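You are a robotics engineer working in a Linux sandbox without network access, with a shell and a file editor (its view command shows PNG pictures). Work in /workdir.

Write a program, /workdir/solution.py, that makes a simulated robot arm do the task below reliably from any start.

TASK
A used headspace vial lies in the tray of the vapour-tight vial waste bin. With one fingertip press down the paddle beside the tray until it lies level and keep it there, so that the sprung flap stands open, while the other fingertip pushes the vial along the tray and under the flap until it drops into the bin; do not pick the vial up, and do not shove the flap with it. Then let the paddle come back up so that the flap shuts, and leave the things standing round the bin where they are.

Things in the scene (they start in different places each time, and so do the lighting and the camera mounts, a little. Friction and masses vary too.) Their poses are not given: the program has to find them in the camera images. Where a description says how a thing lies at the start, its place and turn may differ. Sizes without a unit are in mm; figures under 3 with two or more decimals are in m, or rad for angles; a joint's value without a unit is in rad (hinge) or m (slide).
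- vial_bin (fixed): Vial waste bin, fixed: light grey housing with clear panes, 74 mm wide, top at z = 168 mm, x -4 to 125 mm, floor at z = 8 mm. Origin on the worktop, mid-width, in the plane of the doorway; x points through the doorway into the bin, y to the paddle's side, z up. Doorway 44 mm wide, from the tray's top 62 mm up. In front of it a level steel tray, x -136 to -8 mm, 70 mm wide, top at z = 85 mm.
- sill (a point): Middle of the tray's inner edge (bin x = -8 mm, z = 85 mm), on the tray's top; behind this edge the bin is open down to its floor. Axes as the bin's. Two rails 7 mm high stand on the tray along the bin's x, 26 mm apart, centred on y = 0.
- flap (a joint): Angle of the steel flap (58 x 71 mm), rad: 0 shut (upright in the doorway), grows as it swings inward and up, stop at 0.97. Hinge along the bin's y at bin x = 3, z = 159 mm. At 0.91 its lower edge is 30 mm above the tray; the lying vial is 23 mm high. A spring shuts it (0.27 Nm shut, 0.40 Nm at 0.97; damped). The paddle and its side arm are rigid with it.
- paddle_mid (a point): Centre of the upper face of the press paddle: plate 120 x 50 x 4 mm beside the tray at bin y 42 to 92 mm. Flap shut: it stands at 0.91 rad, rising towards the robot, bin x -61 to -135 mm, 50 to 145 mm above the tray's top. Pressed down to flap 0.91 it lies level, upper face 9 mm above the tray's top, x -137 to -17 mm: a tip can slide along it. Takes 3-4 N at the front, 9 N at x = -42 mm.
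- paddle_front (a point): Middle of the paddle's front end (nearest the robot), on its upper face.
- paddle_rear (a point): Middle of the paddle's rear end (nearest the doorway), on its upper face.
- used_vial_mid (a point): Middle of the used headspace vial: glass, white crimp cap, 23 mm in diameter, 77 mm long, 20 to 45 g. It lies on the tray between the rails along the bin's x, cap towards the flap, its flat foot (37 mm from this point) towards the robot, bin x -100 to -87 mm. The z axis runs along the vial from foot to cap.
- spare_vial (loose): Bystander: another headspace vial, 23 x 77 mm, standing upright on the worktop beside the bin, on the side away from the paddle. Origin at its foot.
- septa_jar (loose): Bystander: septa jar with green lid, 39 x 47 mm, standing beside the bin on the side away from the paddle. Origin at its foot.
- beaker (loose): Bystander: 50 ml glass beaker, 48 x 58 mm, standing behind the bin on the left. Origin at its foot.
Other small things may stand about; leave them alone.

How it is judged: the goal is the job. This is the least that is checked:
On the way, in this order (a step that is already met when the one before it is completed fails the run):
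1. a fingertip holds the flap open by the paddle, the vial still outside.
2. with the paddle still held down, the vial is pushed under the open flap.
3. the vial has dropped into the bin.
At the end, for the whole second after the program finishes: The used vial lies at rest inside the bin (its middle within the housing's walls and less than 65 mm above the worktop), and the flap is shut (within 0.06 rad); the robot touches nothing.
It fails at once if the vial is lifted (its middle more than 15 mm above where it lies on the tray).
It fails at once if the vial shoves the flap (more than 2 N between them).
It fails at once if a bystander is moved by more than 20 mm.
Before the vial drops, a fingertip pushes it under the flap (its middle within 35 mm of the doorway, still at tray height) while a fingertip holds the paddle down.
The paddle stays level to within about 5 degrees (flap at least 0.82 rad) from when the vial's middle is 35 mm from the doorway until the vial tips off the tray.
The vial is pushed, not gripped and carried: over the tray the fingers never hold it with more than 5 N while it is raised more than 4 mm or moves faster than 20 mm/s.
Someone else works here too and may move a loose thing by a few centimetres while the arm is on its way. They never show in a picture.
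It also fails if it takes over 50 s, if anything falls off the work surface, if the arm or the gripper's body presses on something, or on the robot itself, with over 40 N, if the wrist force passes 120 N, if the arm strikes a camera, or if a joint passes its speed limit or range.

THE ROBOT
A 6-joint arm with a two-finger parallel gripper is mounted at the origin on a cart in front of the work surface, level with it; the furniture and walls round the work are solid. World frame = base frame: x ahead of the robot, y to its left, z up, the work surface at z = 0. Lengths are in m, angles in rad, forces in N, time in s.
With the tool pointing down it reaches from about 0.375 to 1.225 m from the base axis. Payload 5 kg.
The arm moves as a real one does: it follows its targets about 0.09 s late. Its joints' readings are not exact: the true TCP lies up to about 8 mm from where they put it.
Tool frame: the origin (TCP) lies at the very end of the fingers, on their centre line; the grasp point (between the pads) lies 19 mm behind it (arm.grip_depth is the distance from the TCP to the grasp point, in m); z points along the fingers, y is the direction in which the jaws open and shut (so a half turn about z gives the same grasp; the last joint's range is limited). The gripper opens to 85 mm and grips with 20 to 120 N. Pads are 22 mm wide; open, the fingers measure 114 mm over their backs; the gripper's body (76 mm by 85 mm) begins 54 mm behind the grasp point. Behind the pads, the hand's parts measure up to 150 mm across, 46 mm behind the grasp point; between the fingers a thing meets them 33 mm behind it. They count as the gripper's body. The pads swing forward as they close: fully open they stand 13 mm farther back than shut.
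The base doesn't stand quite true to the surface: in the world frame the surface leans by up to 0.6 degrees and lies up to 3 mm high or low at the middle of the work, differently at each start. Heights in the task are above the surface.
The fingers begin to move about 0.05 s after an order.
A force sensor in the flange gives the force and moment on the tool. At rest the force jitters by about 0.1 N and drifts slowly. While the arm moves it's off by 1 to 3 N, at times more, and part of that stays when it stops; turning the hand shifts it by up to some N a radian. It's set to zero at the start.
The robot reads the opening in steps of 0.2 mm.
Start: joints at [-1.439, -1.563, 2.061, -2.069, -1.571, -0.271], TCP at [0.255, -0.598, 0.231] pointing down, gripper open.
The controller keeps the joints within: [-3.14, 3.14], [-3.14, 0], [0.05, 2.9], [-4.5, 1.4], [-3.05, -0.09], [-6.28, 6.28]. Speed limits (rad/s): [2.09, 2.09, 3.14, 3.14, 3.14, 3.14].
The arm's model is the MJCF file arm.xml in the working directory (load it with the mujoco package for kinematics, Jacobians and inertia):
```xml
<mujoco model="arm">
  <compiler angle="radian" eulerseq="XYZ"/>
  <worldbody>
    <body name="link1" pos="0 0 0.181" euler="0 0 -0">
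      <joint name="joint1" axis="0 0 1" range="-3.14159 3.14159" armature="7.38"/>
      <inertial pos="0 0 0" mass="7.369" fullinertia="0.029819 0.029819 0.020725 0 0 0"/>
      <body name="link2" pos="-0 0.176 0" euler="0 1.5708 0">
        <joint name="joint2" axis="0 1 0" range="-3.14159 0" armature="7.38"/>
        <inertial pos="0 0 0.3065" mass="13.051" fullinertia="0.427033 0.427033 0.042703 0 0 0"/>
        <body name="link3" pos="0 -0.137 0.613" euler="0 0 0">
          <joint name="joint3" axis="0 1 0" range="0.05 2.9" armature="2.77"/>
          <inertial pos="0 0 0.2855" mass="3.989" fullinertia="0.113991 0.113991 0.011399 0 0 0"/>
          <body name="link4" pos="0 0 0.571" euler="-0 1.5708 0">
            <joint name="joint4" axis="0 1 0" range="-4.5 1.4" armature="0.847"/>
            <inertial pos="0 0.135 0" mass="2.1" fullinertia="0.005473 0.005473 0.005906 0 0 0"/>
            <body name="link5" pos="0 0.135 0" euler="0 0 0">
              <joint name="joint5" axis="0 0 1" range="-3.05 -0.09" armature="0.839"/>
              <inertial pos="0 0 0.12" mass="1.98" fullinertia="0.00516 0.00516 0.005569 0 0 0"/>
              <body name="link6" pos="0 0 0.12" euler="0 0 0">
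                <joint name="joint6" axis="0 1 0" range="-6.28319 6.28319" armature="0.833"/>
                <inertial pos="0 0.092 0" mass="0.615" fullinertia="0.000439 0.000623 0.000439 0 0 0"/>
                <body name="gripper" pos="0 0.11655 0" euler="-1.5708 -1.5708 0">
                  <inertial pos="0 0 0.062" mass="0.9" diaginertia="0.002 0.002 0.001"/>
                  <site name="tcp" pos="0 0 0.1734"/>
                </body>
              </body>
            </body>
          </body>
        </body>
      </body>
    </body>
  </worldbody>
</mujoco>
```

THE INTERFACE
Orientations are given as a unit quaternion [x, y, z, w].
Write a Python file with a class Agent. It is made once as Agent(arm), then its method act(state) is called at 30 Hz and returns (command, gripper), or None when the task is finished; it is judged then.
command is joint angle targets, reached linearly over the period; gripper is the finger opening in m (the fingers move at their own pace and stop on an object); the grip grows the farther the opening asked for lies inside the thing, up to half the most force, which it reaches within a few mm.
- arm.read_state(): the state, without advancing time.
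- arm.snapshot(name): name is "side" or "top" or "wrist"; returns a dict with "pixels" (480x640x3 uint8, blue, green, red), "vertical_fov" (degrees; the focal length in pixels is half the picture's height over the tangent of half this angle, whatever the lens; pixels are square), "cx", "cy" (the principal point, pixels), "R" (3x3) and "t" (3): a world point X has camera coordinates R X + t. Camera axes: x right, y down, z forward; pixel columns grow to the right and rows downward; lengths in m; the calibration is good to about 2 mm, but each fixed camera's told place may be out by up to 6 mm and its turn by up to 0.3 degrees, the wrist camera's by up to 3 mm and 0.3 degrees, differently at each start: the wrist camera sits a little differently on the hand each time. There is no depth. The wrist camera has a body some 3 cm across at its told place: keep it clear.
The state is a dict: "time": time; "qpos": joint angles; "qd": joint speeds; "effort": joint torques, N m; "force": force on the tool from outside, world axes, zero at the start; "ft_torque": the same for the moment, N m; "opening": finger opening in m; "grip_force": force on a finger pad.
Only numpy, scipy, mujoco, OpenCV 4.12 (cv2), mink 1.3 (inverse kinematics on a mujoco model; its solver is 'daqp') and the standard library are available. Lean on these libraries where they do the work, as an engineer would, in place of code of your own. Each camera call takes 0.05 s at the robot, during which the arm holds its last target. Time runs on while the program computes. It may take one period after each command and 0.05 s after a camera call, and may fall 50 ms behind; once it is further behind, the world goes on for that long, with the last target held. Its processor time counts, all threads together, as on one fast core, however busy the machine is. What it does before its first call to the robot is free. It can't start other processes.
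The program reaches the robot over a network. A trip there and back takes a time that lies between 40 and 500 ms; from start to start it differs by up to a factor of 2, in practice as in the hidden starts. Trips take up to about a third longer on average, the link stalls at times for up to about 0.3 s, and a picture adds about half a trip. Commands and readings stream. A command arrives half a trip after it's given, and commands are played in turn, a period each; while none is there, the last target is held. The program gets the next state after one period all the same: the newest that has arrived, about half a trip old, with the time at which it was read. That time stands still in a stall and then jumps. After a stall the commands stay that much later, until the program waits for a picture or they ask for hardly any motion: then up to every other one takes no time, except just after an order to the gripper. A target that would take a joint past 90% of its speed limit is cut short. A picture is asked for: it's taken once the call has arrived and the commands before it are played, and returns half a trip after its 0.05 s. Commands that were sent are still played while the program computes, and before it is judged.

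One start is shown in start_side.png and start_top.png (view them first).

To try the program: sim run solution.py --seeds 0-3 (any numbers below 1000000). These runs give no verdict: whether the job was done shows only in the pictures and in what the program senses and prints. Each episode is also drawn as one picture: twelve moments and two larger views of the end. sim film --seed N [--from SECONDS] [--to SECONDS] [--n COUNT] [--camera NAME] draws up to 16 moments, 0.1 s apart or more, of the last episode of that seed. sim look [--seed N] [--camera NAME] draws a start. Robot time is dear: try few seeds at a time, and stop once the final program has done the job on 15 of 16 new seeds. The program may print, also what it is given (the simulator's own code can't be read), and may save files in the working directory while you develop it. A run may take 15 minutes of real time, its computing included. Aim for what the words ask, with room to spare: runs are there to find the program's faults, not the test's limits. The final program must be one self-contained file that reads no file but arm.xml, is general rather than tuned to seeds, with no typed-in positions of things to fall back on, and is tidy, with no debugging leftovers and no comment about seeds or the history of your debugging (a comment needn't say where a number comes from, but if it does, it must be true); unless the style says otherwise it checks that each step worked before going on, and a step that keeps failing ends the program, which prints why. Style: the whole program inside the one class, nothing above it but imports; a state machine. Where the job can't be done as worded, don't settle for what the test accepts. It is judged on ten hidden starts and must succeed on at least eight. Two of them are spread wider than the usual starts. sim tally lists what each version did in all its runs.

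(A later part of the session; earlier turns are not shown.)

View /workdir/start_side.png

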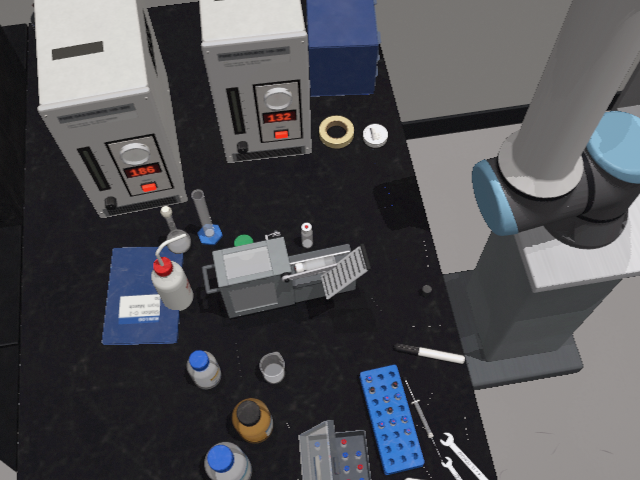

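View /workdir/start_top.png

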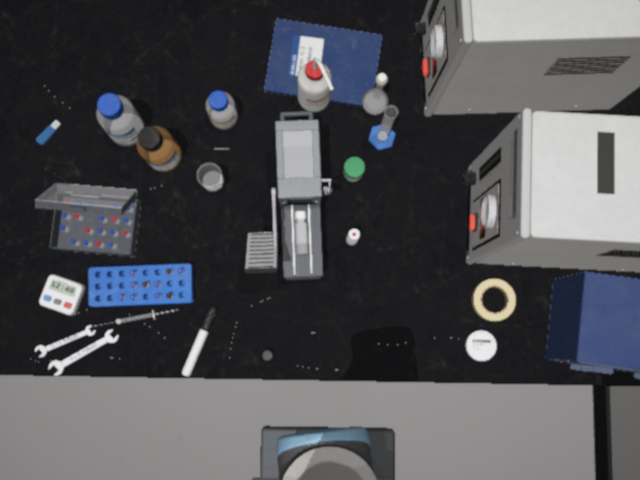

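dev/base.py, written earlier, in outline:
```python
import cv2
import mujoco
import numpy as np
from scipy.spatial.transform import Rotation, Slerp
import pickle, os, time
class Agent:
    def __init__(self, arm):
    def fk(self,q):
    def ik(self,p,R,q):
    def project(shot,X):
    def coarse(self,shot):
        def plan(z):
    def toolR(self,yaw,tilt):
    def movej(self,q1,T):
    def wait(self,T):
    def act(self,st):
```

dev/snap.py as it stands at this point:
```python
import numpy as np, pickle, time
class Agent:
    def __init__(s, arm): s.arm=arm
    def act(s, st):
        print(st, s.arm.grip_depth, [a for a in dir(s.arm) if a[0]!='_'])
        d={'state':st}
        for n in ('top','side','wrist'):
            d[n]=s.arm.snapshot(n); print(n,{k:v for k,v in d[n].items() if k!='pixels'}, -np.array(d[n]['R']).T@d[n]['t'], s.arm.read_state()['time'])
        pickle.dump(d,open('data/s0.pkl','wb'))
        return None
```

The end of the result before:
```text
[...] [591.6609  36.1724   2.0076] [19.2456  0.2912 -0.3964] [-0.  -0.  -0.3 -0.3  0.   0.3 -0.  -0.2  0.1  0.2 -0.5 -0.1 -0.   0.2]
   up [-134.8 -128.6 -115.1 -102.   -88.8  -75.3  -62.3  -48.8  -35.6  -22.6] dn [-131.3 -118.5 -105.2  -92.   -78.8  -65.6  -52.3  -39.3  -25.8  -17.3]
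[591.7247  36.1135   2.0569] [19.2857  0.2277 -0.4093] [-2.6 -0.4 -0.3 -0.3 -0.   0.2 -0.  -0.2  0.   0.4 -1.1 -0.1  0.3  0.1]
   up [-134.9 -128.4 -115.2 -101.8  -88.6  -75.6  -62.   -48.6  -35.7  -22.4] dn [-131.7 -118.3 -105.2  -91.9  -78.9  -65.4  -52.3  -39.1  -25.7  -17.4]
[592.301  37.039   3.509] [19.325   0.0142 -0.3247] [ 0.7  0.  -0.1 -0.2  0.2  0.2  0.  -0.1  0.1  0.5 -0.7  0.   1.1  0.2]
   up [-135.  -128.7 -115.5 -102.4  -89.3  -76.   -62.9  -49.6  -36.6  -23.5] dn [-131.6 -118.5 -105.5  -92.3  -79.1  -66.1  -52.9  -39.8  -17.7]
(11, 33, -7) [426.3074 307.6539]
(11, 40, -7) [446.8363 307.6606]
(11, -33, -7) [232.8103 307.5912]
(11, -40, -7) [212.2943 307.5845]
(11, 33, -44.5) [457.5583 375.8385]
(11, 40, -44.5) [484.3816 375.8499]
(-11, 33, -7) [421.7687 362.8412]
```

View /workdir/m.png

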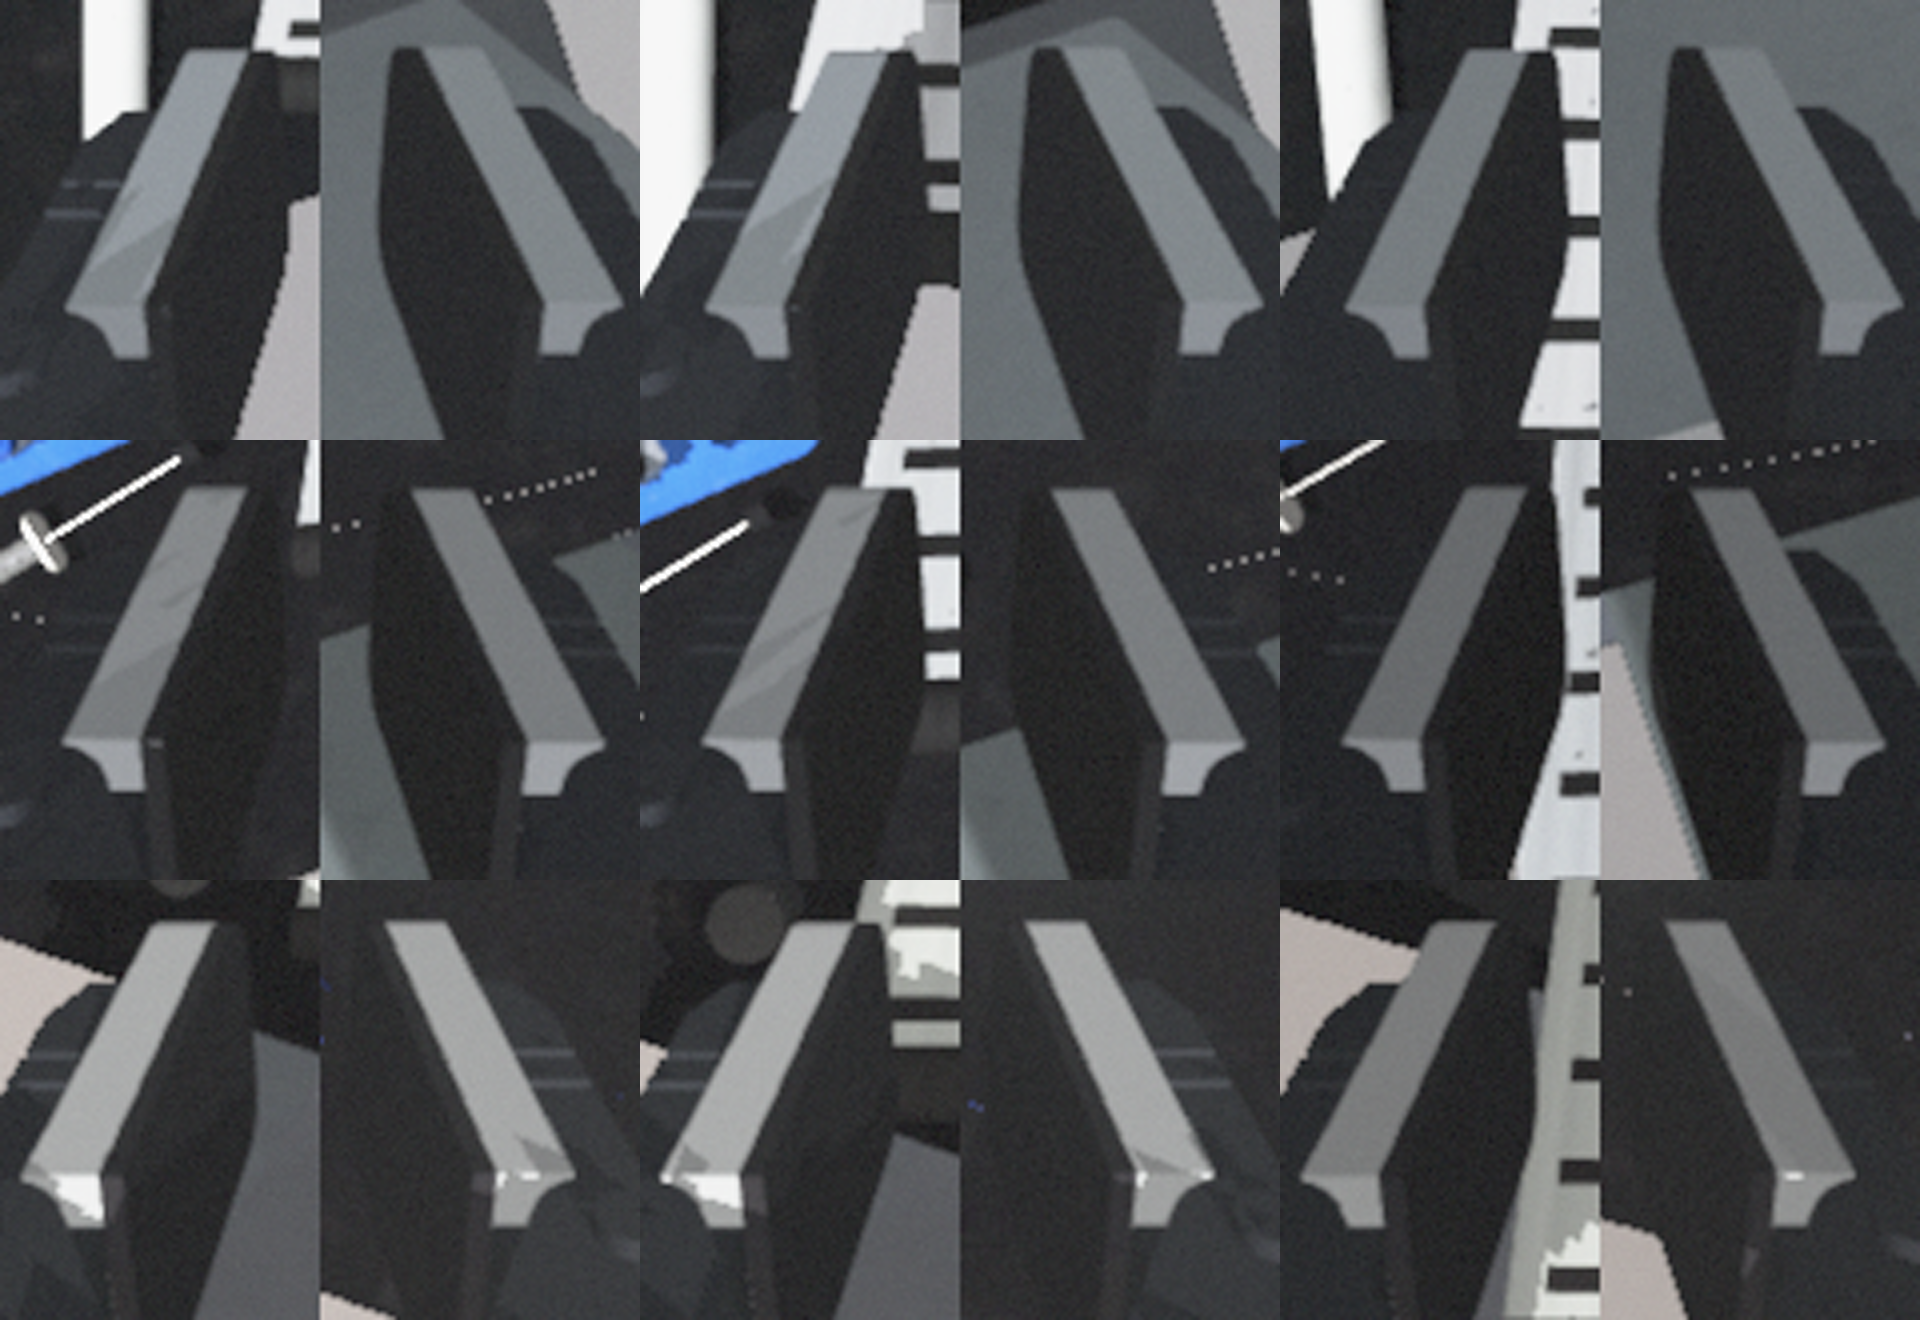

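```bash
cd /workdir; for s in $(seq 6 35); do sim look --seed $s --camera top; done | awk '{print $2}' > dev/looks.txt; python - <<'E'
import sys; sys.path.insert(0,'dev')
from base import *
a=Agent(None); D=pickle.load(open('data/s0.pkl','rb')); ims=[]
for k,f in enumerate(open('dev/looks.txt').read().split()):
    s=dict(D['top']); s['pixels']=cv2.imread(f); r=a.coarse(s); print(k+6,np.round(r,3))
    im=s['pixels'].copy(); cv2.circle(im,tuple(a.project(s,np.array([r[1],r[2],.168])).astype(int)),4,(0,0,255),-1); ims.append(im[60:380,160:460])
cv2.imwrite('m.png',np.vstack([np.hstack(ims[i:i+6]) for i in range(0,30,6)]))
E
```

View /workdir/m.png

```text
6 [ 2.81   0.631 -0.015 -0.14 ]
7 [ 2.646  0.508  0.159 -0.209]
8 [2.723 0.553 0.183 0.209]
9 [2.749 0.691 0.111 0.209]
10 [ 2.809  0.571  0.099 -0.209]
11 [ 2.941  0.517  0.072 -0.349]
12 [ 2.825  0.667  0.126 -0.279]
13 [ 2.883  0.574  0.129 -0.14 ]
14 [2.773 0.661 0.126 0.279]
15 [ 2.576  0.676  0.177 -0.349]
16 [ 2.854  0.589 -0.051 -0.07 ]
17 [ 2.894  0.628  0.    -0.07 ]
18 [ 2.772  0.604  0.111 -0.279]
19 [ 2.722  0.652  0.15  -0.349]
20 [2.734 0.613 0.069 0.   ]
21 [ 2.779  0.634  0.072 -0.349]
22 [2.84  0.58  0.063 0.14 ]
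23 [ 2.758  0.655  0.108 -0.349]
24 [2.96  0.583 0.075 0.   ]
25 [ 2.696  0.583  0.    -0.14 ]
26 [ 2.829  0.586 -0.015  0.209]
27 [ 2.7    0.715  0.141 -0.14 ]
28 [ 2.903  0.586  0.084 -0.349]
29 [ 2.676  0.61   0.162 -0.209]
30 [ 2.767  0.613 -0.06   0.07 ]
31 [2.83  0.634 0.009 0.   ]
32 [ 2.789  0.643  0.186 -0.14 ]
33 [ 2.776  0.646  0.126 -0.209]
34 [2.929 0.607 0.078 0.14 ]
35 [ 2.626  0.667 -0.006  0.349]
```

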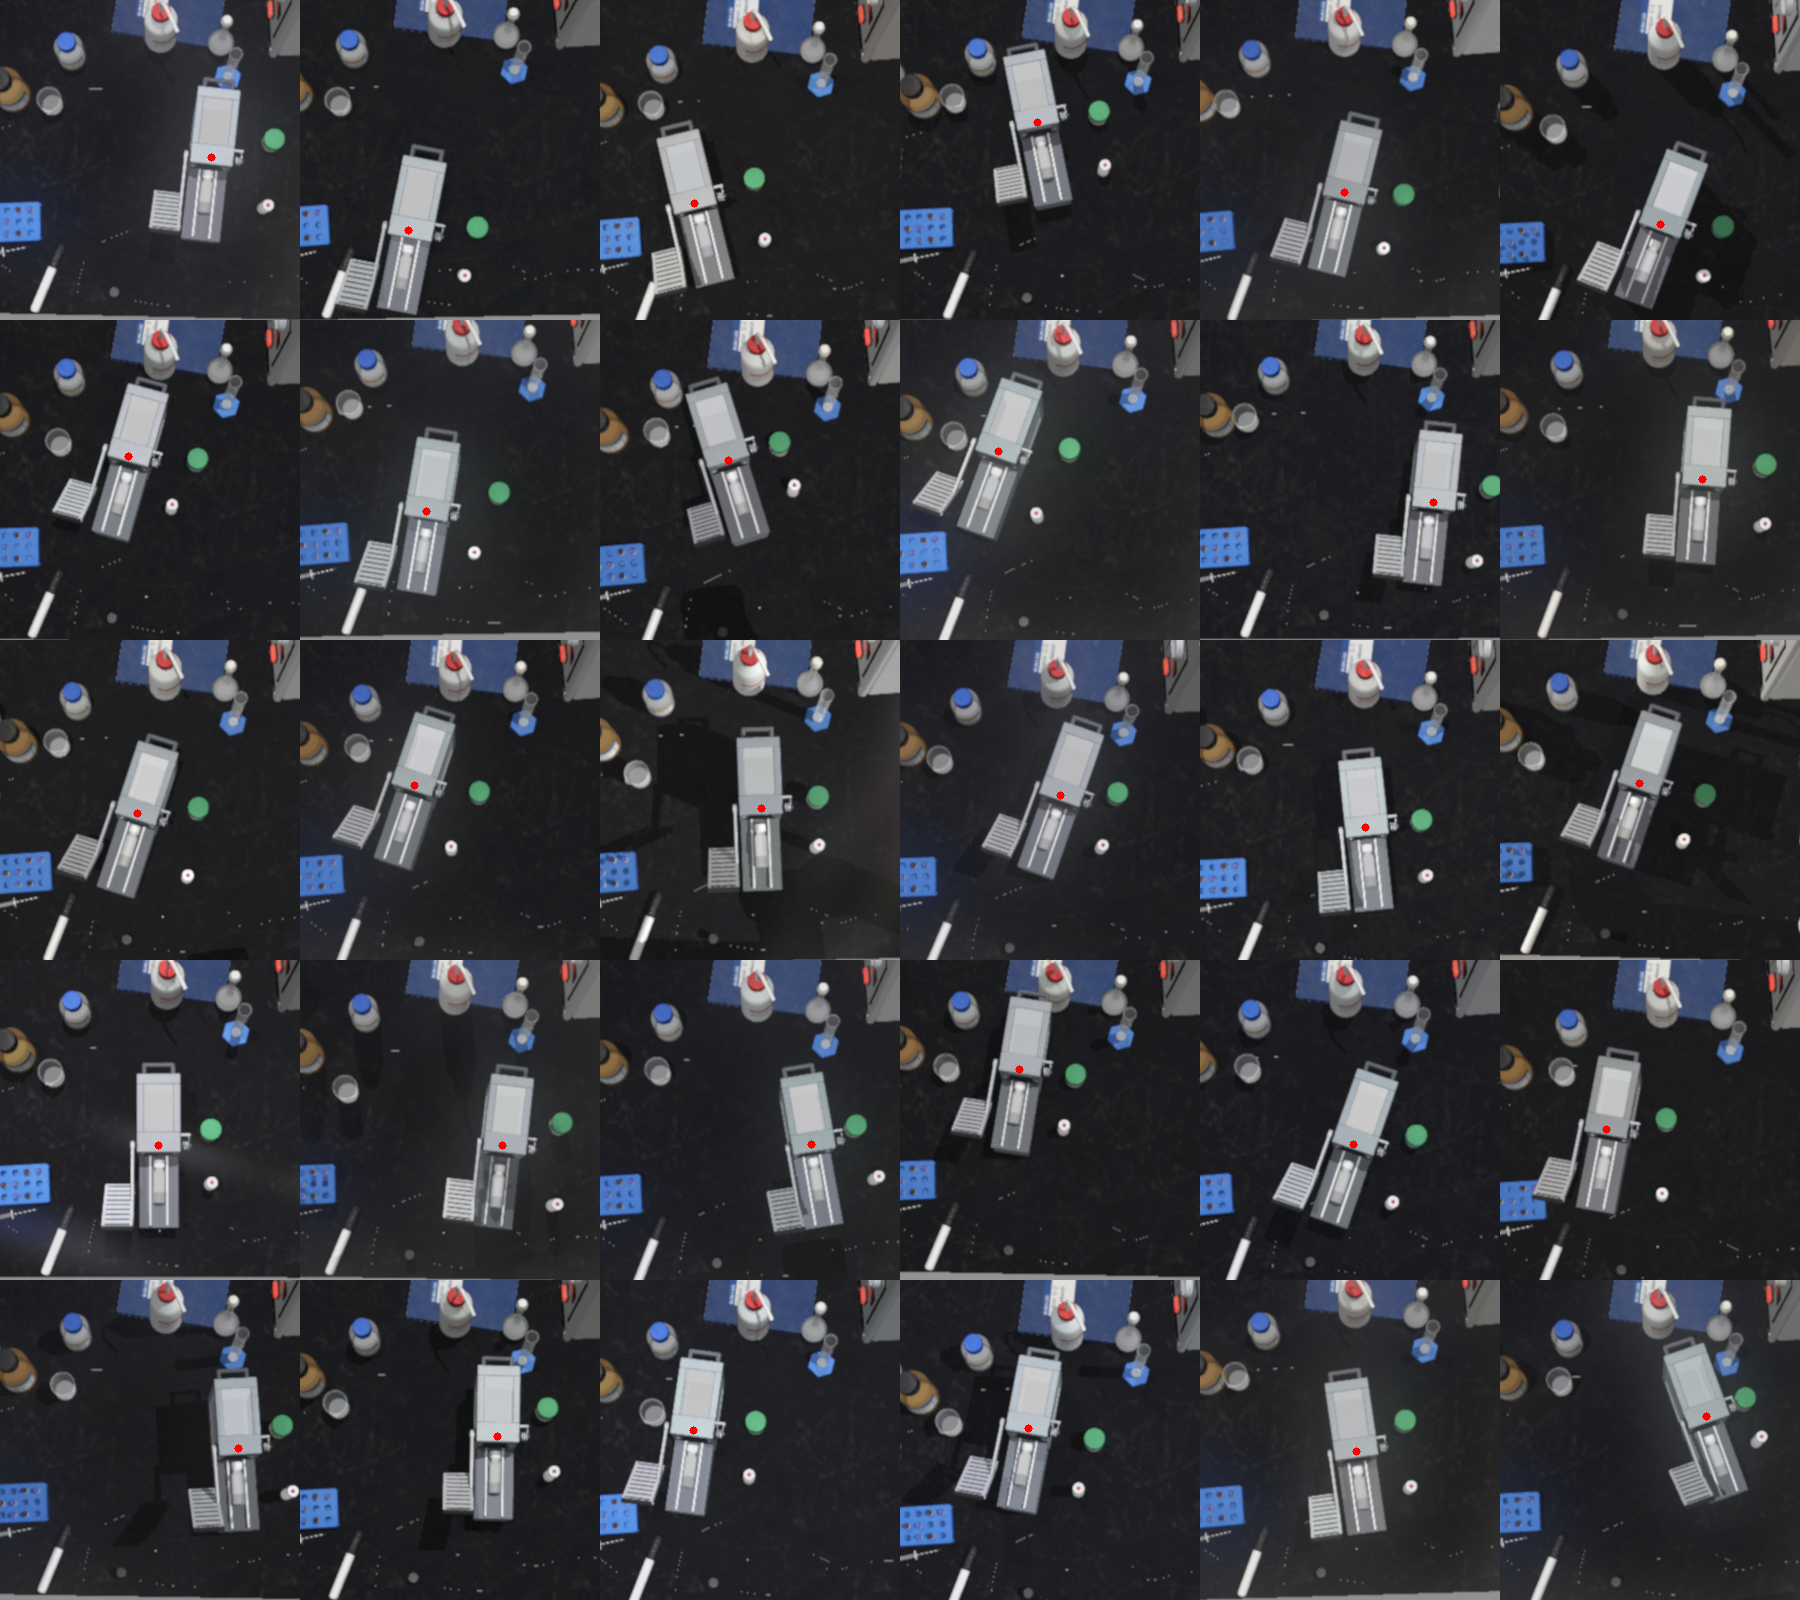

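```bash
cd /workdir; cat > solution.py <<'E'
import cv2
import mink
import mujoco
import numpy as np
from scipy.ndimage import map_coordinates
from scipy.optimize import least_squares
from scipy.spatial.transform import Rotation


class Agent:
    """Holds the bin's paddle down with one fingertip and pushes the vial in with the other.

    A state machine: every state is a generator that yields once per control period and
    returns the name of the next state.

        find_bin -> approach -> aim -> press -> level -> push -> check_drop
                 -> release -> check_shut -> done

    A failed check is retried a few times; after that, give_up lets the paddle up,
    prints why and ends the program.

    The hand leans back so that its body clears the housing. A fingertip's edge nearest the
    robot (the heel) then rides on the paddle, and its far edge (the toe) meets the vial.
    A "stance" is (x, z, lean, swivel): the paddle finger's heel in the bin's frame, and the
    hand's turns about the bin's y and z. The pushing toe always stays on the tray's centre line.
    A "scene" is (x, y, z, yaw, pitch, roll, flap): the bin's world pose and the flap's angle.
    Units are m, rad, N and s.
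    """

    PERIOD = 1 / 30
    TRIES = 3

    # The bin and the vial, in the bin's frame.
    HINGE = np.array([0.003, 0.0, 0.159])
    FLAP_LEVEL = 0.91
    PADDLE_Z = 0.094
    VIAL_LENGTH = 0.077
    VIAL_TOP_Z = 0.106

    # The hand.
    OPENING = 0.062
    TIP_SPAN = OPENING + 0.008      # between the middles of the two fingertips
    TIP_SETBACK = 0.006             # of the fingertips behind the TCP at this opening
    PAD_WIDTH = 0.022
    LEAN = np.radians(15)
    TOE_AHEAD = PAD_WIDTH * np.cos(LEAN)

    # The plan.
    TRAVEL_HEIGHT = 0.40
    TRAVEL_RADIUS = 0.55
    LOOKOUT = np.array([-0.125, 0.330, LEAN, 0.0])
    PRESS_X = -0.120                # where the heel presses, on the level paddle
    CLEAR_ANGLE = -0.13             # this far round the paddle's arc the heel is clear of it
    TOE_GAP = 0.010                 # the toe comes down this far behind the vial's foot
    MAX_SWIVEL = np.radians(30)
    PUSH_END_X = -0.032             # the toe's goal: the vial's middle is well past the sill
    PUSH_EXTRA = 0.004
    RELEASE_CREEP = 0.006
    LEVEL_TOLERANCE = 0.015
    SHUT_TOLERANCE = 0.04
    FORCE_LIMIT = 25.0

    # Least scores at which a sighting is believed.
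    MIN_TOP_SCORE = 1.8
    MIN_EDGE_SHARE = 0.55
    MIN_VIAL_CONTRAST = 0.25

    class Fault(Exception):
        """A step went wrong in a way that trying again will not mend."""

    def __init__(self, arm):
        cv2.setNumThreads(1)
        self.arm = arm
        model = mujoco.MjModel.from_xml_path("arm.xml")
        self.kinematics = mink.Configuration(model)
        self.tcp_task = mink.FrameTask("tcp", "site", position_cost=1.0, orientation_cost=0.3)
        self.edges = self.edge_model()
        self.states = {state.__name__: state for state in (
            self.find_bin, self.approach, self.aim, self.press, self.level, self.push,
            self.check_drop, self.release, self.check_shut, self.give_up)}
        self.running = self.find_bin()
        self.failures = {}
        self.why = None
        self.reading = None
        self.target = None
        self.scene = None
        self.stance = None
        self.force_zero = None
        self.on_paddle = False
        self.flap_asked = self.CLEAR_ANGLE
        self.paddle_x = self.PRESS_X
        self.swivel = 0.0
        self.height_trim = 0.0
        self.toe_goal = self.PUSH_END_X

    def act(self, state):
        self.reading = state
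        if self.target is None:
            self.target = np.array(state["qpos"], float)
        while True:
            try:
                next(self.running)
                return self.target, self.OPENING
            except StopIteration as end:
                following = end.value
            except self.Fault as fault:
                following = "give_up" if self.why is None else "done"
                self.why = self.why or str(fault)
            if following == "done":
                print(f"Failed: {self.why}." if self.why else
                      "Done: the vial has dropped off the tray and the flap is shut.")
                return None
            self.running = self.states[following]()

    def retry(self, state, why):
        """The state in which to try again; a Fault once the same thing has failed too often."""
        self.failures[why] = self.failures.get(why, 0) + 1
        if self.failures[why] >= self.TRIES:
            raise self.Fault(why)
        return state

    # ------------------------------------------------------------------ states

    def find_bin(self):
        """Rough place of the bin, from the top camera."""
        score, self.scene = self.match_top_view(self.arm.snapshot("top"))
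        if score < self.MIN_TOP_SCORE:
            yield from self.hold(0.5)
            return self.retry("find_bin", "the top camera does not show the bin")
        position, rotation = self.tcp_pose(self.target)
        position[:2] *= self.TRAVEL_RADIUS / np.linalg.norm(position[:2])
        position[2] = self.TRAVEL_HEIGHT
        yield from self.move_joints(self.solve_ik(position, rotation), 1.0)
        return "approach"

    def approach(self):
        """Swing over the tray and fix the bin's pose with the wrist camera."""
        yield from self.move_joints(self.solve_ik(*self.hand_pose(self.LOOKOUT)), 1.0)
        self.stance = self.LOOKOUT
        shot = yield from self.look()
        span = np.arange(-0.024, 0.025, 0.002)
        guess = self.search(shot, {0: span, 1: span, 2: [-0.008, 0.0, 0.008],
                                   3: np.radians(np.arange(-4.5, 4.6, 1.5))})
        scene, share = self.refine(shot, guess, [0.02, 0.02, 0.02, 0.1, 0.005, 0.005, 0.001])
        if share < self.MIN_EDGE_SHARE:
            return self.retry("approach", "the wrist camera does not show the bin with its flap shut")
        self.scene = scene
        return "aim"

    def aim(self):
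        """Stand just off the paddle, look again, and swivel the toe to behind the vial's foot."""
        yield from self.move_to(self.arc_stance(self.PRESS_X, self.CLEAR_ANGLE), 1.3)
        shot = yield from self.look()
        scene, share = self.refine(shot, self.scene, [0.002] * 3 + [0.005, 0.003, 0.003, 0.001])
        if share < self.MIN_EDGE_SHARE:
            return self.retry("approach", "the close view of the bin does not match the first")
        self.scene = scene
        foot_x, contrast = self.find_vial(shot)
        if contrast < self.MIN_VIAL_CONTRAST:
            return self.retry("aim", "no vial is to be seen on the tray")
        lag = self.PRESS_X + self.TOE_AHEAD - (foot_x - self.TOE_GAP)
        if lag > self.TIP_SPAN * np.sin(self.MAX_SWIVEL):
            return self.retry("aim", "the vial lies too far back to get a fingertip behind it")
        self.swivel = np.arcsin(max(lag, 0.0) / self.TIP_SPAN)
        yield from self.move_to(self.arc_stance(self.PRESS_X, self.CLEAR_ANGLE), 0.6)
        yield from self.settle()
        self.force_zero = np.array(self.reading["force"])
        return "press"

    def press(self):
        """Take the paddle down along its own arc, so that the heel need not slide on it."""
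        self.on_paddle = True

        def path(s):
            self.flap_asked = self.CLEAR_ANGLE + s * (self.FLAP_LEVEL - self.CLEAR_ANGLE)
            return self.arc_stance(self.PRESS_X, self.flap_asked)

        yield from self.follow(path, 4.0)
        return "level"

    def level(self):
        """Measure the flap's angle and trim the hand's height until the paddle lies level."""
        shot = yield from self.look()
        scene, seen = self.measure_flap(shot, self.FLAP_LEVEL)
        if not seen:
            return self.retry("level", "the paddle is not to be seen pressed down")
        error = scene[6] - self.FLAP_LEVEL
        if abs(error) < self.LEVEL_TOLERANCE:
            return "push"
        self.height_trim += error * (self.HINGE[0] - self.paddle_x)
        yield from self.move_to(self.arc_stance(self.paddle_x, self.FLAP_LEVEL), 0.6)
        return self.retry("level", "the paddle does not come level")

    def push(self):
        """Slide the heel along the level paddle while the toe drives the vial over the sill."""
        start, end, swivel = self.paddle_x, self.toe_goal - self.TOE_AHEAD, self.swivel

        def path(s):
            self.paddle_x, self.swivel = start + s * (end - start), (1 - s) * swivel
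            return self.arc_stance(self.paddle_x, self.FLAP_LEVEL)

        yield from self.follow(path, 0.6 + (end - start) / 0.02)
        return "check_drop"

    def check_drop(self):
        """Keep the flap open until the tray ahead of the toe is seen to be empty."""
        yield from self.hold(0.6)
        shot = yield from self.look()
        if not self.vial_at_toe(shot):
            return "release"
        self.toe_goal += self.PUSH_EXTRA
        return self.retry("push", "the vial does not drop off the tray")

    def release(self):
        yield from self.let_paddle_up()
        return "check_shut"

    def check_shut(self):
        """From the lookout, see that the flap is shut and the tray is empty."""
        shot = yield from self.look()
        scene, seen = self.measure_flap(shot, 0.0)
        if not seen or abs(scene[6]) > self.SHUT_TOLERANCE:
            yield from self.hold(0.5)
            return self.retry("check_shut", "the flap has not shut")
        if self.find_vial(shot)[1] >= self.MIN_VIAL_CONTRAST:
            self.toe_goal = self.PUSH_END_X
            return self.retry("aim", "the vial is still on the tray")
        return "done"

    def give_up(self):
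        if self.on_paddle:
            yield from self.let_paddle_up()
        return "done"

    # ------------------------------------------------------------------ motion

    def let_paddle_up(self):
        """Ride the paddle up along its arc, then go back to the lookout.

        Near the hinge, dragging the heel towards the robot would wedge it by friction, so it
        creeps the other way. The hand stands upright meanwhile, out of the rising paddle's way.
        """
        self.force_zero = None
        start = self.flap_asked

        def path(s):
            stance = self.arc_stance(self.paddle_x + s * self.RELEASE_CREEP,
                                     start + s * (1.5 * self.CLEAR_ANGLE - start))
            stance[2] *= 1 - s
            return stance

        yield from self.follow(path, 3.0)
        self.on_paddle, self.paddle_x, self.swivel = False, self.PRESS_X, 0.0
        yield from self.move_to(self.LOOKOUT, 1.5)

    def arc_stance(self, paddle_x, flap):
        """The stance that has the heel on a given spot of the paddle at a given flap angle."""
        x, _, z = self.swing(np.array([paddle_x, 0.0, self.PADDLE_Z]), flap)
        return np.array([x, z + self.height_trim, self.LEAN, self.swivel])

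    def hand_pose(self, stance):
        """World position and rotation of the TCP for a stance."""
        x, z, lean, swivel = stance
        turn = Rotation.from_euler("ZYX", [-swivel, -lean, np.pi])
        heel = np.array([-self.PAD_WIDTH / 2, -self.TIP_SPAN / 2, -self.TIP_SETBACK])
        toe = heel + [self.PAD_WIDTH, self.TIP_SPAN, 0.0]
        position = np.array([x, turn.apply(heel - toe)[1], z]) - turn.apply(heel)
        bin_turn = Rotation.from_euler("ZYX", self.scene[3:6])
        return self.scene[:3] + bin_turn.apply(position), (bin_turn * turn).as_matrix()

    def tcp_pose(self, joints):
        self.kinematics.update(joints)
        pose = self.kinematics.get_transform_frame_to_world("tcp", "site")
        return pose.translation().copy(), pose.rotation().as_matrix()

    def solve_ik(self, position, rotation):
        """Joint angles for a TCP pose, on the same branch as the present target."""
        self.kinematics.update(self.target)
        self.tcp_task.set_target(
            mink.SE3.from_rotation_and_translation(mink.SO3.from_matrix(rotation), position))
        for _ in range(100):
            if np.abs(self.tcp_task.compute_error(self.kinematics)).max() < 2e-5:
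                return self.kinematics.q.copy()
            step = mink.solve_ik(self.kinematics, [self.tcp_task], 1.0, "daqp", damping=1e-8)
            self.kinematics.integrate_inplace(step, 0.2 / max(0.2, np.abs(step).max()))
        raise self.Fault("the bin is out of the arm's reach")

    def ramp(self, duration):
        """Progress from 0 to 1, a value per period, with a smooth start and stop."""
        count = int(np.ceil(duration / self.PERIOD))
        return (1 - np.cos(np.pi * np.arange(1, count + 1) / count)) / 2

    def move_joints(self, goal, speed):
        start = self.target
        for s in self.ramp(0.5 + np.abs(goal - start).max() / speed):
            self.target = start + s * (goal - start)
            yield

    def follow(self, path, duration):
        """Run through the stances path(0) to path(1), watching the force once it is zeroed."""
        for s in self.ramp(duration):
            self.stance = path(s)
            self.target = self.solve_ik(*self.hand_pose(self.stance))
            yield
            if (self.force_zero is not None and
                    np.linalg.norm(self.reading["force"] - self.force_zero) > self.FORCE_LIMIT):
                raise self.Fault("the hand met more force than the paddle and the vial can give")

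    def move_to(self, stance, duration):
        """Go straight to a stance, blending in any change in the bin's estimated pose."""
        start = self.stance
        offset = self.target - self.solve_ik(*self.hand_pose(start))
        motion = self.follow(lambda s: start + s * (stance - start), duration)
        for _, s in zip(motion, self.ramp(duration)):
            self.target = self.target + (1 - s) * offset
            yield

    def hold(self, duration):
        for _ in self.ramp(duration):
            yield

    def settle(self):
        """Wait until the readings show the arm at rest on its target."""
        for _ in self.ramp(2.0):
            yield
            if (np.abs(self.reading["qpos"] - self.target).max() < 1e-3 and
                    np.abs(self.reading["qd"]).max() < 0.01):
                return
        raise self.Fault("the arm does not reach its target")

    # ------------------------------------------------------------------ vision

    def look(self):
        """A wrist picture taken at rest, with a grey copy added."""
        yield from self.settle()
        shot = dict(self.arm.snapshot("wrist"))
        shot["grey"] = cv2.GaussianBlur(shot["pixels"].astype(np.float32).mean(axis=2), (0, 0), 0.8)
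        position, rotation = self.tcp_pose(self.target)
        toes = position + rotation @ [self.PAD_WIDTH / 2, 0.0, -self.TIP_SETBACK]
        shot["finger_row"] = self.project(shot, toes)[1]
        return shot

    @staticmethod
    def project(shot, points):
        camera = points @ np.transpose(shot["R"]) + shot["t"]
        focal = shot["pixels"].shape[0] / 2 / np.tan(np.radians(shot["vertical_fov"]) / 2)
        return camera[..., :2] / camera[..., 2:] * focal + [shot["cx"], shot["cy"]]

    @staticmethod
    def sample(image, pixels):
        return map_coordinates(image, [pixels[..., 1], pixels[..., 0]], order=1, mode="nearest")

    @staticmethod
    def to_world(scene, points):
        return points @ Rotation.from_euler("ZYX", scene[3:6]).as_matrix().T + scene[:3]

    def swing(self, points, flap):
        """Where points of the level paddle are, in the bin's frame, at a given flap angle."""
        turn = Rotation.from_rotvec([0.0, self.FLAP_LEVEL - flap, 0.0])
        return turn.apply(points - self.HINGE) + self.HINGE

    def match_top_view(self, shot):
        """Best (score, scene) for housing, tray and paddle as bright patches on the dark bench."""
        # Per part, in mm: height, its box (x0, x1, y0, y1), dark boxes beside it; grey levels.
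        parts = [(168, (-4, 125, -37, 37), [(35, 125, 42, 58), (35, 125, -58, -42)], 90),
                 (85, (-136, -20, -35, 35), [(-136, -30, -56, -40), (-156, -140, -35, 35)], 45),
                 (183, (-135, -61, 42, 92), [(-135, -61, 98, 114), (-52, -30, 60, 92)], 70)]
        cell = 3
        x, y = np.mgrid[300:1100:cell, -450:450:cell] / 1000
        grey = shot["pixels"].min(axis=2).astype(np.float32)

        def plan_view(z):
            return self.sample(grey, self.project(shot, np.dstack([x, y, np.full_like(x, z / 1000)])))

        bench = np.median(plan_view(0))
        views = [np.clip((plan_view(z) - bench) / contrast, 0, 1) for z, _, _, contrast in parts]
        u, v = np.mgrid[-58:59, -58:59] * cell

        def patch(boxes, yaw):
            a, b = u * np.cos(yaw) + v * np.sin(yaw), v * np.cos(yaw) - u * np.sin(yaw)
            inside = sum((a > x0) & (a < x1) & (b > y0) & (b < y1) for x0, x1, y0, y1 in boxes)
            return (inside / inside.sum()).astype(np.float32)

        found = []
        for yaw in np.radians(np.arange(-60, 61, 4)):
            score = sum(cv2.filter2D(view, -1, patch([bright], yaw) - patch(dark, yaw))
                        for view, (_, bright, dark, _) in zip(views, parts))
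            best = np.unravel_index(score.argmax(), score.shape)
            found.append((score[best], np.array([x[best], y[best], 0.0, yaw, 0.0, 0.0, 0.0])))
        return max(found, key=lambda item: item[0])

    def edge_model(self):
        """Points on the bin's straight edges, the paddle level.

        Returns each point with a neighbour along its edge and one on the edge's brighter side,
        and whether it swings with the flap.
        """
        # In mm: one end, the other end, direction of the brighter side, number of points.
        fixed = [((35, -37, 168), (70, -37, 168), (0, 1), 6),       # housing, side
                 ((-7, -30, 168), (-7, 30, 168), (1, 0), 12),       # housing, front
                 ((-136, -32, 85), (-136, 32, 85), (1, 0), 12)]     # tray, front
        for side in (-1, 1):
            fixed += [((-132, 35 * side, 85), (-20, 35 * side, 85), (0, -side), 16),    # tray
                      ((-130, 17 * side, 91), (-20, 17 * side, 91), (0, -side), 16)]    # rail
        paddle = [((-130, 91.5, 94), (-20, 91.5, 94), (0, -1), 16),
                  ((-130, 42, 94), (-85, 42, 94), (0, 1), 6),
                  ((-17, 54, 94), (-17, 88, 94), (-1, 0), 8)]
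        for stripe in -130 + 13.2 * np.arange(9):
            for side in (-1, 1):
                x = stripe + 1.6 * side
                paddle.append(((x, 56, 94), (x, 84, 94), (side, 0), 4))
        points, swings = [], []
        for moving, edges in ((False, fixed), (True, paddle)):
            for start, end, bright, count in edges:
                along = np.subtract(end, start) / np.linalg.norm(np.subtract(end, start))
                points += [(p, p + along, p + (*bright, 0)) for p in np.linspace(start, end, count)]
                swings += [moving] * count
        return np.transpose(points, (1, 0, 2)) / 1000, np.array(swings)

    def edge_points(self, scene, which=0):
        """The model's points in the world (which = 1, 2: their neighbours)."""
        points, swings = self.edges[0][which].copy(), self.edges[1]
        points[swings] = self.swing(points[swings], scene[6])
        return self.to_world(scene, points)

    def edge_pixels(self, shot, scene):
        """Each model point's pixel, its edge's normal towards the bright side, and if it is in view."""
        pixels, along, bright = (self.project(shot, self.edge_points(scene, i)) for i in range(3))
        normals = (along - pixels)[:, ::-1] * [-1, 1]
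        normals *= np.sign(np.sum(normals * (bright - pixels), axis=1, keepdims=True))
        normals /= np.linalg.norm(normals, axis=1, keepdims=True)
        far_corner = [shot["grey"].shape[1], shot["finger_row"]]
        return pixels, normals, np.all((pixels > 4) & (pixels < np.subtract(far_corner, 4)), axis=1)

    def search(self, shot, offsets, start=None):
        """The scene on a grid (entry of the scene: offsets to try) that best meets the picture's edges."""
        start = self.scene if start is None else start
        smooth = cv2.GaussianBlur(np.log(shot["grey"] + 20), (0, 0), 1.8)
        down, right = np.gradient(smooth)
        grid = [offsets.get(i, [0.0]) for i in range(7)]
        shifts = np.stack(np.meshgrid(*grid[:3]), axis=-1).reshape(-1, 1, 3)
        found = []
        for turn in np.stack(np.meshgrid(*grid[3:]), axis=-1).reshape(-1, 4):
            scene = start + np.r_[0, 0, 0, turn]
            _, normals, seen = self.edge_pixels(shot, scene)
            pixels = np.rint(self.project(shot, self.edge_points(scene)[seen] + shifts)).astype(int)
            at = pixels[..., 1].clip(0, smooth.shape[0] - 1), pixels[..., 0].clip(0, smooth.shape[1] - 1)
            slope = right[at] * normals[seen, 0] + down[at] * normals[seen, 1]
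            score = np.tanh(slope / 0.08).sum(axis=1) / max(seen.sum(), 1)
            found.append((score.max(), scene + np.r_[shifts[score.argmax(), 0], 0, 0, 0, 0]))
        return max(found, key=lambda item: item[0])[1]

    def refine(self, shot, guess, spread):
        """Fit the scene to the picture's edges, within a spread about the guess.

        Returns it with the share of edge points matched, on the bin or the paddle, whichever is less.
        """
        scene = guess
        for reach in (8, 5, 3):
            pixels, normals, seen = self.edge_pixels(shot, scene)
            steps = np.arange(-reach, reach + 0.1, 0.25)
            lines = pixels[:, None] + normals[:, None] * steps[:, None]
            rise = self.sample(shot["grey"], lines + normals[:, None] / 2) \
                - self.sample(shot["grey"], lines - normals[:, None] / 2)
            peak = rise.argmax(axis=1)
            use = seen & (rise.max(axis=1) > 4) & (peak > 0) & (peak < len(steps) - 1)
            found = lines[np.arange(len(peak)), peak]

            def misfit(trial):
                return np.sum((found - self.project(shot, self.edge_points(trial))) * normals, axis=1)

            scene = least_squares(lambda trial: np.r_[misfit(trial)[use], (trial - guess) / spread],
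                                  scene, loss="soft_l1", f_scale=0.5, x_scale=spread, max_nfev=12).x
        matched = use & (np.abs(misfit(scene)) < 1.5)
        return scene, min(matched[part].sum() / max(seen[part].sum(), 20)
                          for part in (self.edges[1], ~self.edges[1]))

    def measure_flap(self, shot, expected):
        """The scene with the flap's angle measured, and whether the fit can be believed."""
        guess = self.search(shot, {6: np.arange(-0.12, 0.121, 0.01)}, np.r_[self.scene[:6], expected])
        scene, share = self.refine(shot, guess, [0.001] * 3 + [0.003] * 3 + [0.1])
        return scene, share >= self.MIN_EDGE_SHARE

    def tray_profile(self, shot, xs):
        """Log brightness along the tray's centre line, at the height of the vial's top."""
        x, y = np.meshgrid(xs, np.linspace(-0.004, 0.004, 7))
        points = self.to_world(self.scene, np.dstack([x, y, np.full_like(x, self.VIAL_TOP_Z)]))
        return np.log(np.median(self.sample(shot["grey"], self.project(shot, points)), axis=0) + 20)

    def find_vial(self, shot):
        """The x of the vial's foot, and how well a bright thing of the vial's length stands out."""
        feet = np.arange(-0.128, -0.079, 0.0005)

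        def mean(start, end):
            return np.mean([self.tray_profile(shot, feet + d) for d in np.linspace(start, end, 5)], axis=0)

        length = self.VIAL_LENGTH
        foot_step = mean(0.0005, 0.004) - mean(-0.004, -0.0005)
        cap_step = mean(length - 0.008, length - 0.003) - mean(length + 0.001, length + 0.004)
        body = mean(0.020, 0.055) - mean(-0.006, -0.002)
        best = np.argmax(foot_step + cap_step / 2 + body / 4)
        return feet[best], min(body[best], 2 * foot_step[best])

    def vial_at_toe(self, shot):
        """Whether the vial still lies just ahead of the pushing toe."""
        return False
E
cat > dev/hook.py <<'E'

_A=Agent
class Agent(_A):
    def __init__(s,arm):
        super().__init__(arm); s.L=[]; s.S=[]; s.ev=[]
    def act(s,st):
        import pickle
        r=super().act(st)
        s.L.append((st['time'],s.running.__name__,st['qpos'].copy(),s.target.copy(),st['force'].copy(),None if s.stance is None else s.stance.copy(),st['opening']))
        if r is None:
            side=s.arm.snapshot('side')
            pickle.dump(dict(L=s.L,S=s.S,side=side),open('data/r_%.3f_%.3f.pkl'%tuple(s.c[:2]),'wb')); print('file %.3f_%.3f'%tuple(s.c[:2]),'trim %.1f'%(s.height_trim*1e3),s.failures)
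            for n in ('press','push','release'):
                F=np.array([l[4] for l in s.L if l[1]==n])
                if len(F): print(n,'maxF',np.linalg.norm(F-s.z0,axis=1).max().round(1),end='; ')
        if s.force_zero is not None: s.z0=s.force_zero
        return r
    def match_top_view(s,shot):
        r=super().match_top_view(shot); s.c=r[1]; print('top %.2f'%r[0],r[1][[0,1,3]].round(3)); return r
    def look(s):
        shot=yield from super().look(); s.S.append((s.running.__name__,shot,s.scene.copy(),s.stance.copy(),s.target.copy())); return shot
    def refine(s,shot,g,sp):
        r=super().refine(shot,g,sp); print('%.1f'%s.reading['time'],s.running.__name__,(r[0][:3]*1e3).round(1),np.degrees(r[0][3:6]).round(2),'flap %.3f share %.2f'%(r[0][6],r[1])); return r
    def find_vial(s,shot):
        r=super().find_vial(shot); print('   vial %.1f %.2f'%(r[0]*1e3,r[1])); return r
    def vial_at_toe(s,shot):
        s.measure_flap(shot,.91); r=super().vial_at_toe(shot); print('   at toe',r); return r
E
cat > dev/off.py <<'E'
import sys,pickle,glob,time; sys.path.insert(0,'.')
from solution import *
np.set_printoptions(precision=4,suppress=True)
a=Agent(None)
for f in sorted(glob.glob('data/h_*')):
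    D=pickle.load(open(f,'rb')); t=time.process_time(); sc,a.scene=a.match_top_view(D['top']); print(sc,a.scene,time.process_time()-t)
    for i,(w,st,q) in enumerate(D['w'][:2]):
        a.target=q; w['grey']=cv2.GaussianBlur(w["pixels"].astype(np.float32).mean(axis=2), (0, 0), 0.8); w['finger_row']=305
        t=time.process_time(); span=np.arange(-0.024, 0.025, 0.002)
        if i==0:
            g=a.search(w,{0: span, 1: span, 2: [-0.008, 0.0, 0.008],3: np.radians(np.arange(-4.5, 4.6, 1.5))}); print(g,time.process_time()-t)
            a.scene,sh=a.refine(w,g,[0.02, 0.02, 0.02, 0.1, 0.005, 0.005, 0.001])
        else: a.scene,sh=a.refine(w,a.scene,[0.002] * 3 + [0.005, 0.003, 0.003, 0.001])
        print(a.scene,sh,time.process_time()-t,a.find_vial(w),a.measure_flap(w,0)[0][6])
    t=time.process_time()
    for k in range(10): a.target=a.solve_ik(*a.hand_pose(a.LOOKOUT+k*.002))
    print('ik',(time.process_time()-t)/10)
E
python dev/off.py
```

```text
2.884027 [ 0.51    0.036   0.     -0.3491  0.      0.      0.    ] 0.4552499299999999
[ 0.506   0.034   0.008  -0.3752  0.      0.      0.    ] 0.24696526000000008
[ 0.5068  0.0343  0.0056 -0.3751 -0.0033  0.0055 -0.0001] 0.9666666666666667 0.2679462240000001 (np.float64(-0.08799999999999997), np.float32(0.937068)) -0.006032492783625354
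[ 0.507   0.0338  0.0059 -0.3751 -0.006   0.0045 -0.0002] 0.972972972972973 0.027007996000000034 (np.float64(-0.08849999999999997), np.float32(0.9462218)) -0.0062421758656756405
ik 0.0005257922000000192
2.796299 [ 0.573   0.093   0.     -0.3491  0.      0.      0.    ] 0.45216417500000006
[ 0.573   0.093   0.008  -0.3229  0.      0.      0.    ] 0.24481953
[ 0.5735  0.0917  0.0019 -0.322  -0.0086  0.0024 -0.0001] 0.9893617021276596 0.2718237170000002 (np.float64(-0.09149999999999997), np.float32(0.90288734)) -0.005980722718334518
[ 0.5733  0.0916  0.0021 -0.3228 -0.0095  0.0011 -0.0003] 0.9888888888888889 0.02516770200000007 (np.float64(-0.09149999999999997), np.float32(0.8970003)) -0.00813469177607424
ik 0.000626253099999996
2.9388328 [0.588  0.045  0.     0.3491 0.     0.     0.    ] 0.5279215740000001
[0.592  0.037  0.008  0.3229 0.     0.     0.    ] 0.2518738709999999
[ 0.592   0.0361  0.0029  0.335   0.0032 -0.0096 -0.0002] 0.9893617021276596 0.28860348899999977 (np.float64(-0.09449999999999997), np.float32(0.39235544)) -0.008001630522080794
[ 0.5919  0.0358  0.003   0.3345  0.0032 -0.0109 -0.0005] 0.9875 0.027673979999999876 (np.float64(-0.09499999999999997), np.float32(0.39289188)) -0.008205380382024641
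ik 0.0006584440000000136
```

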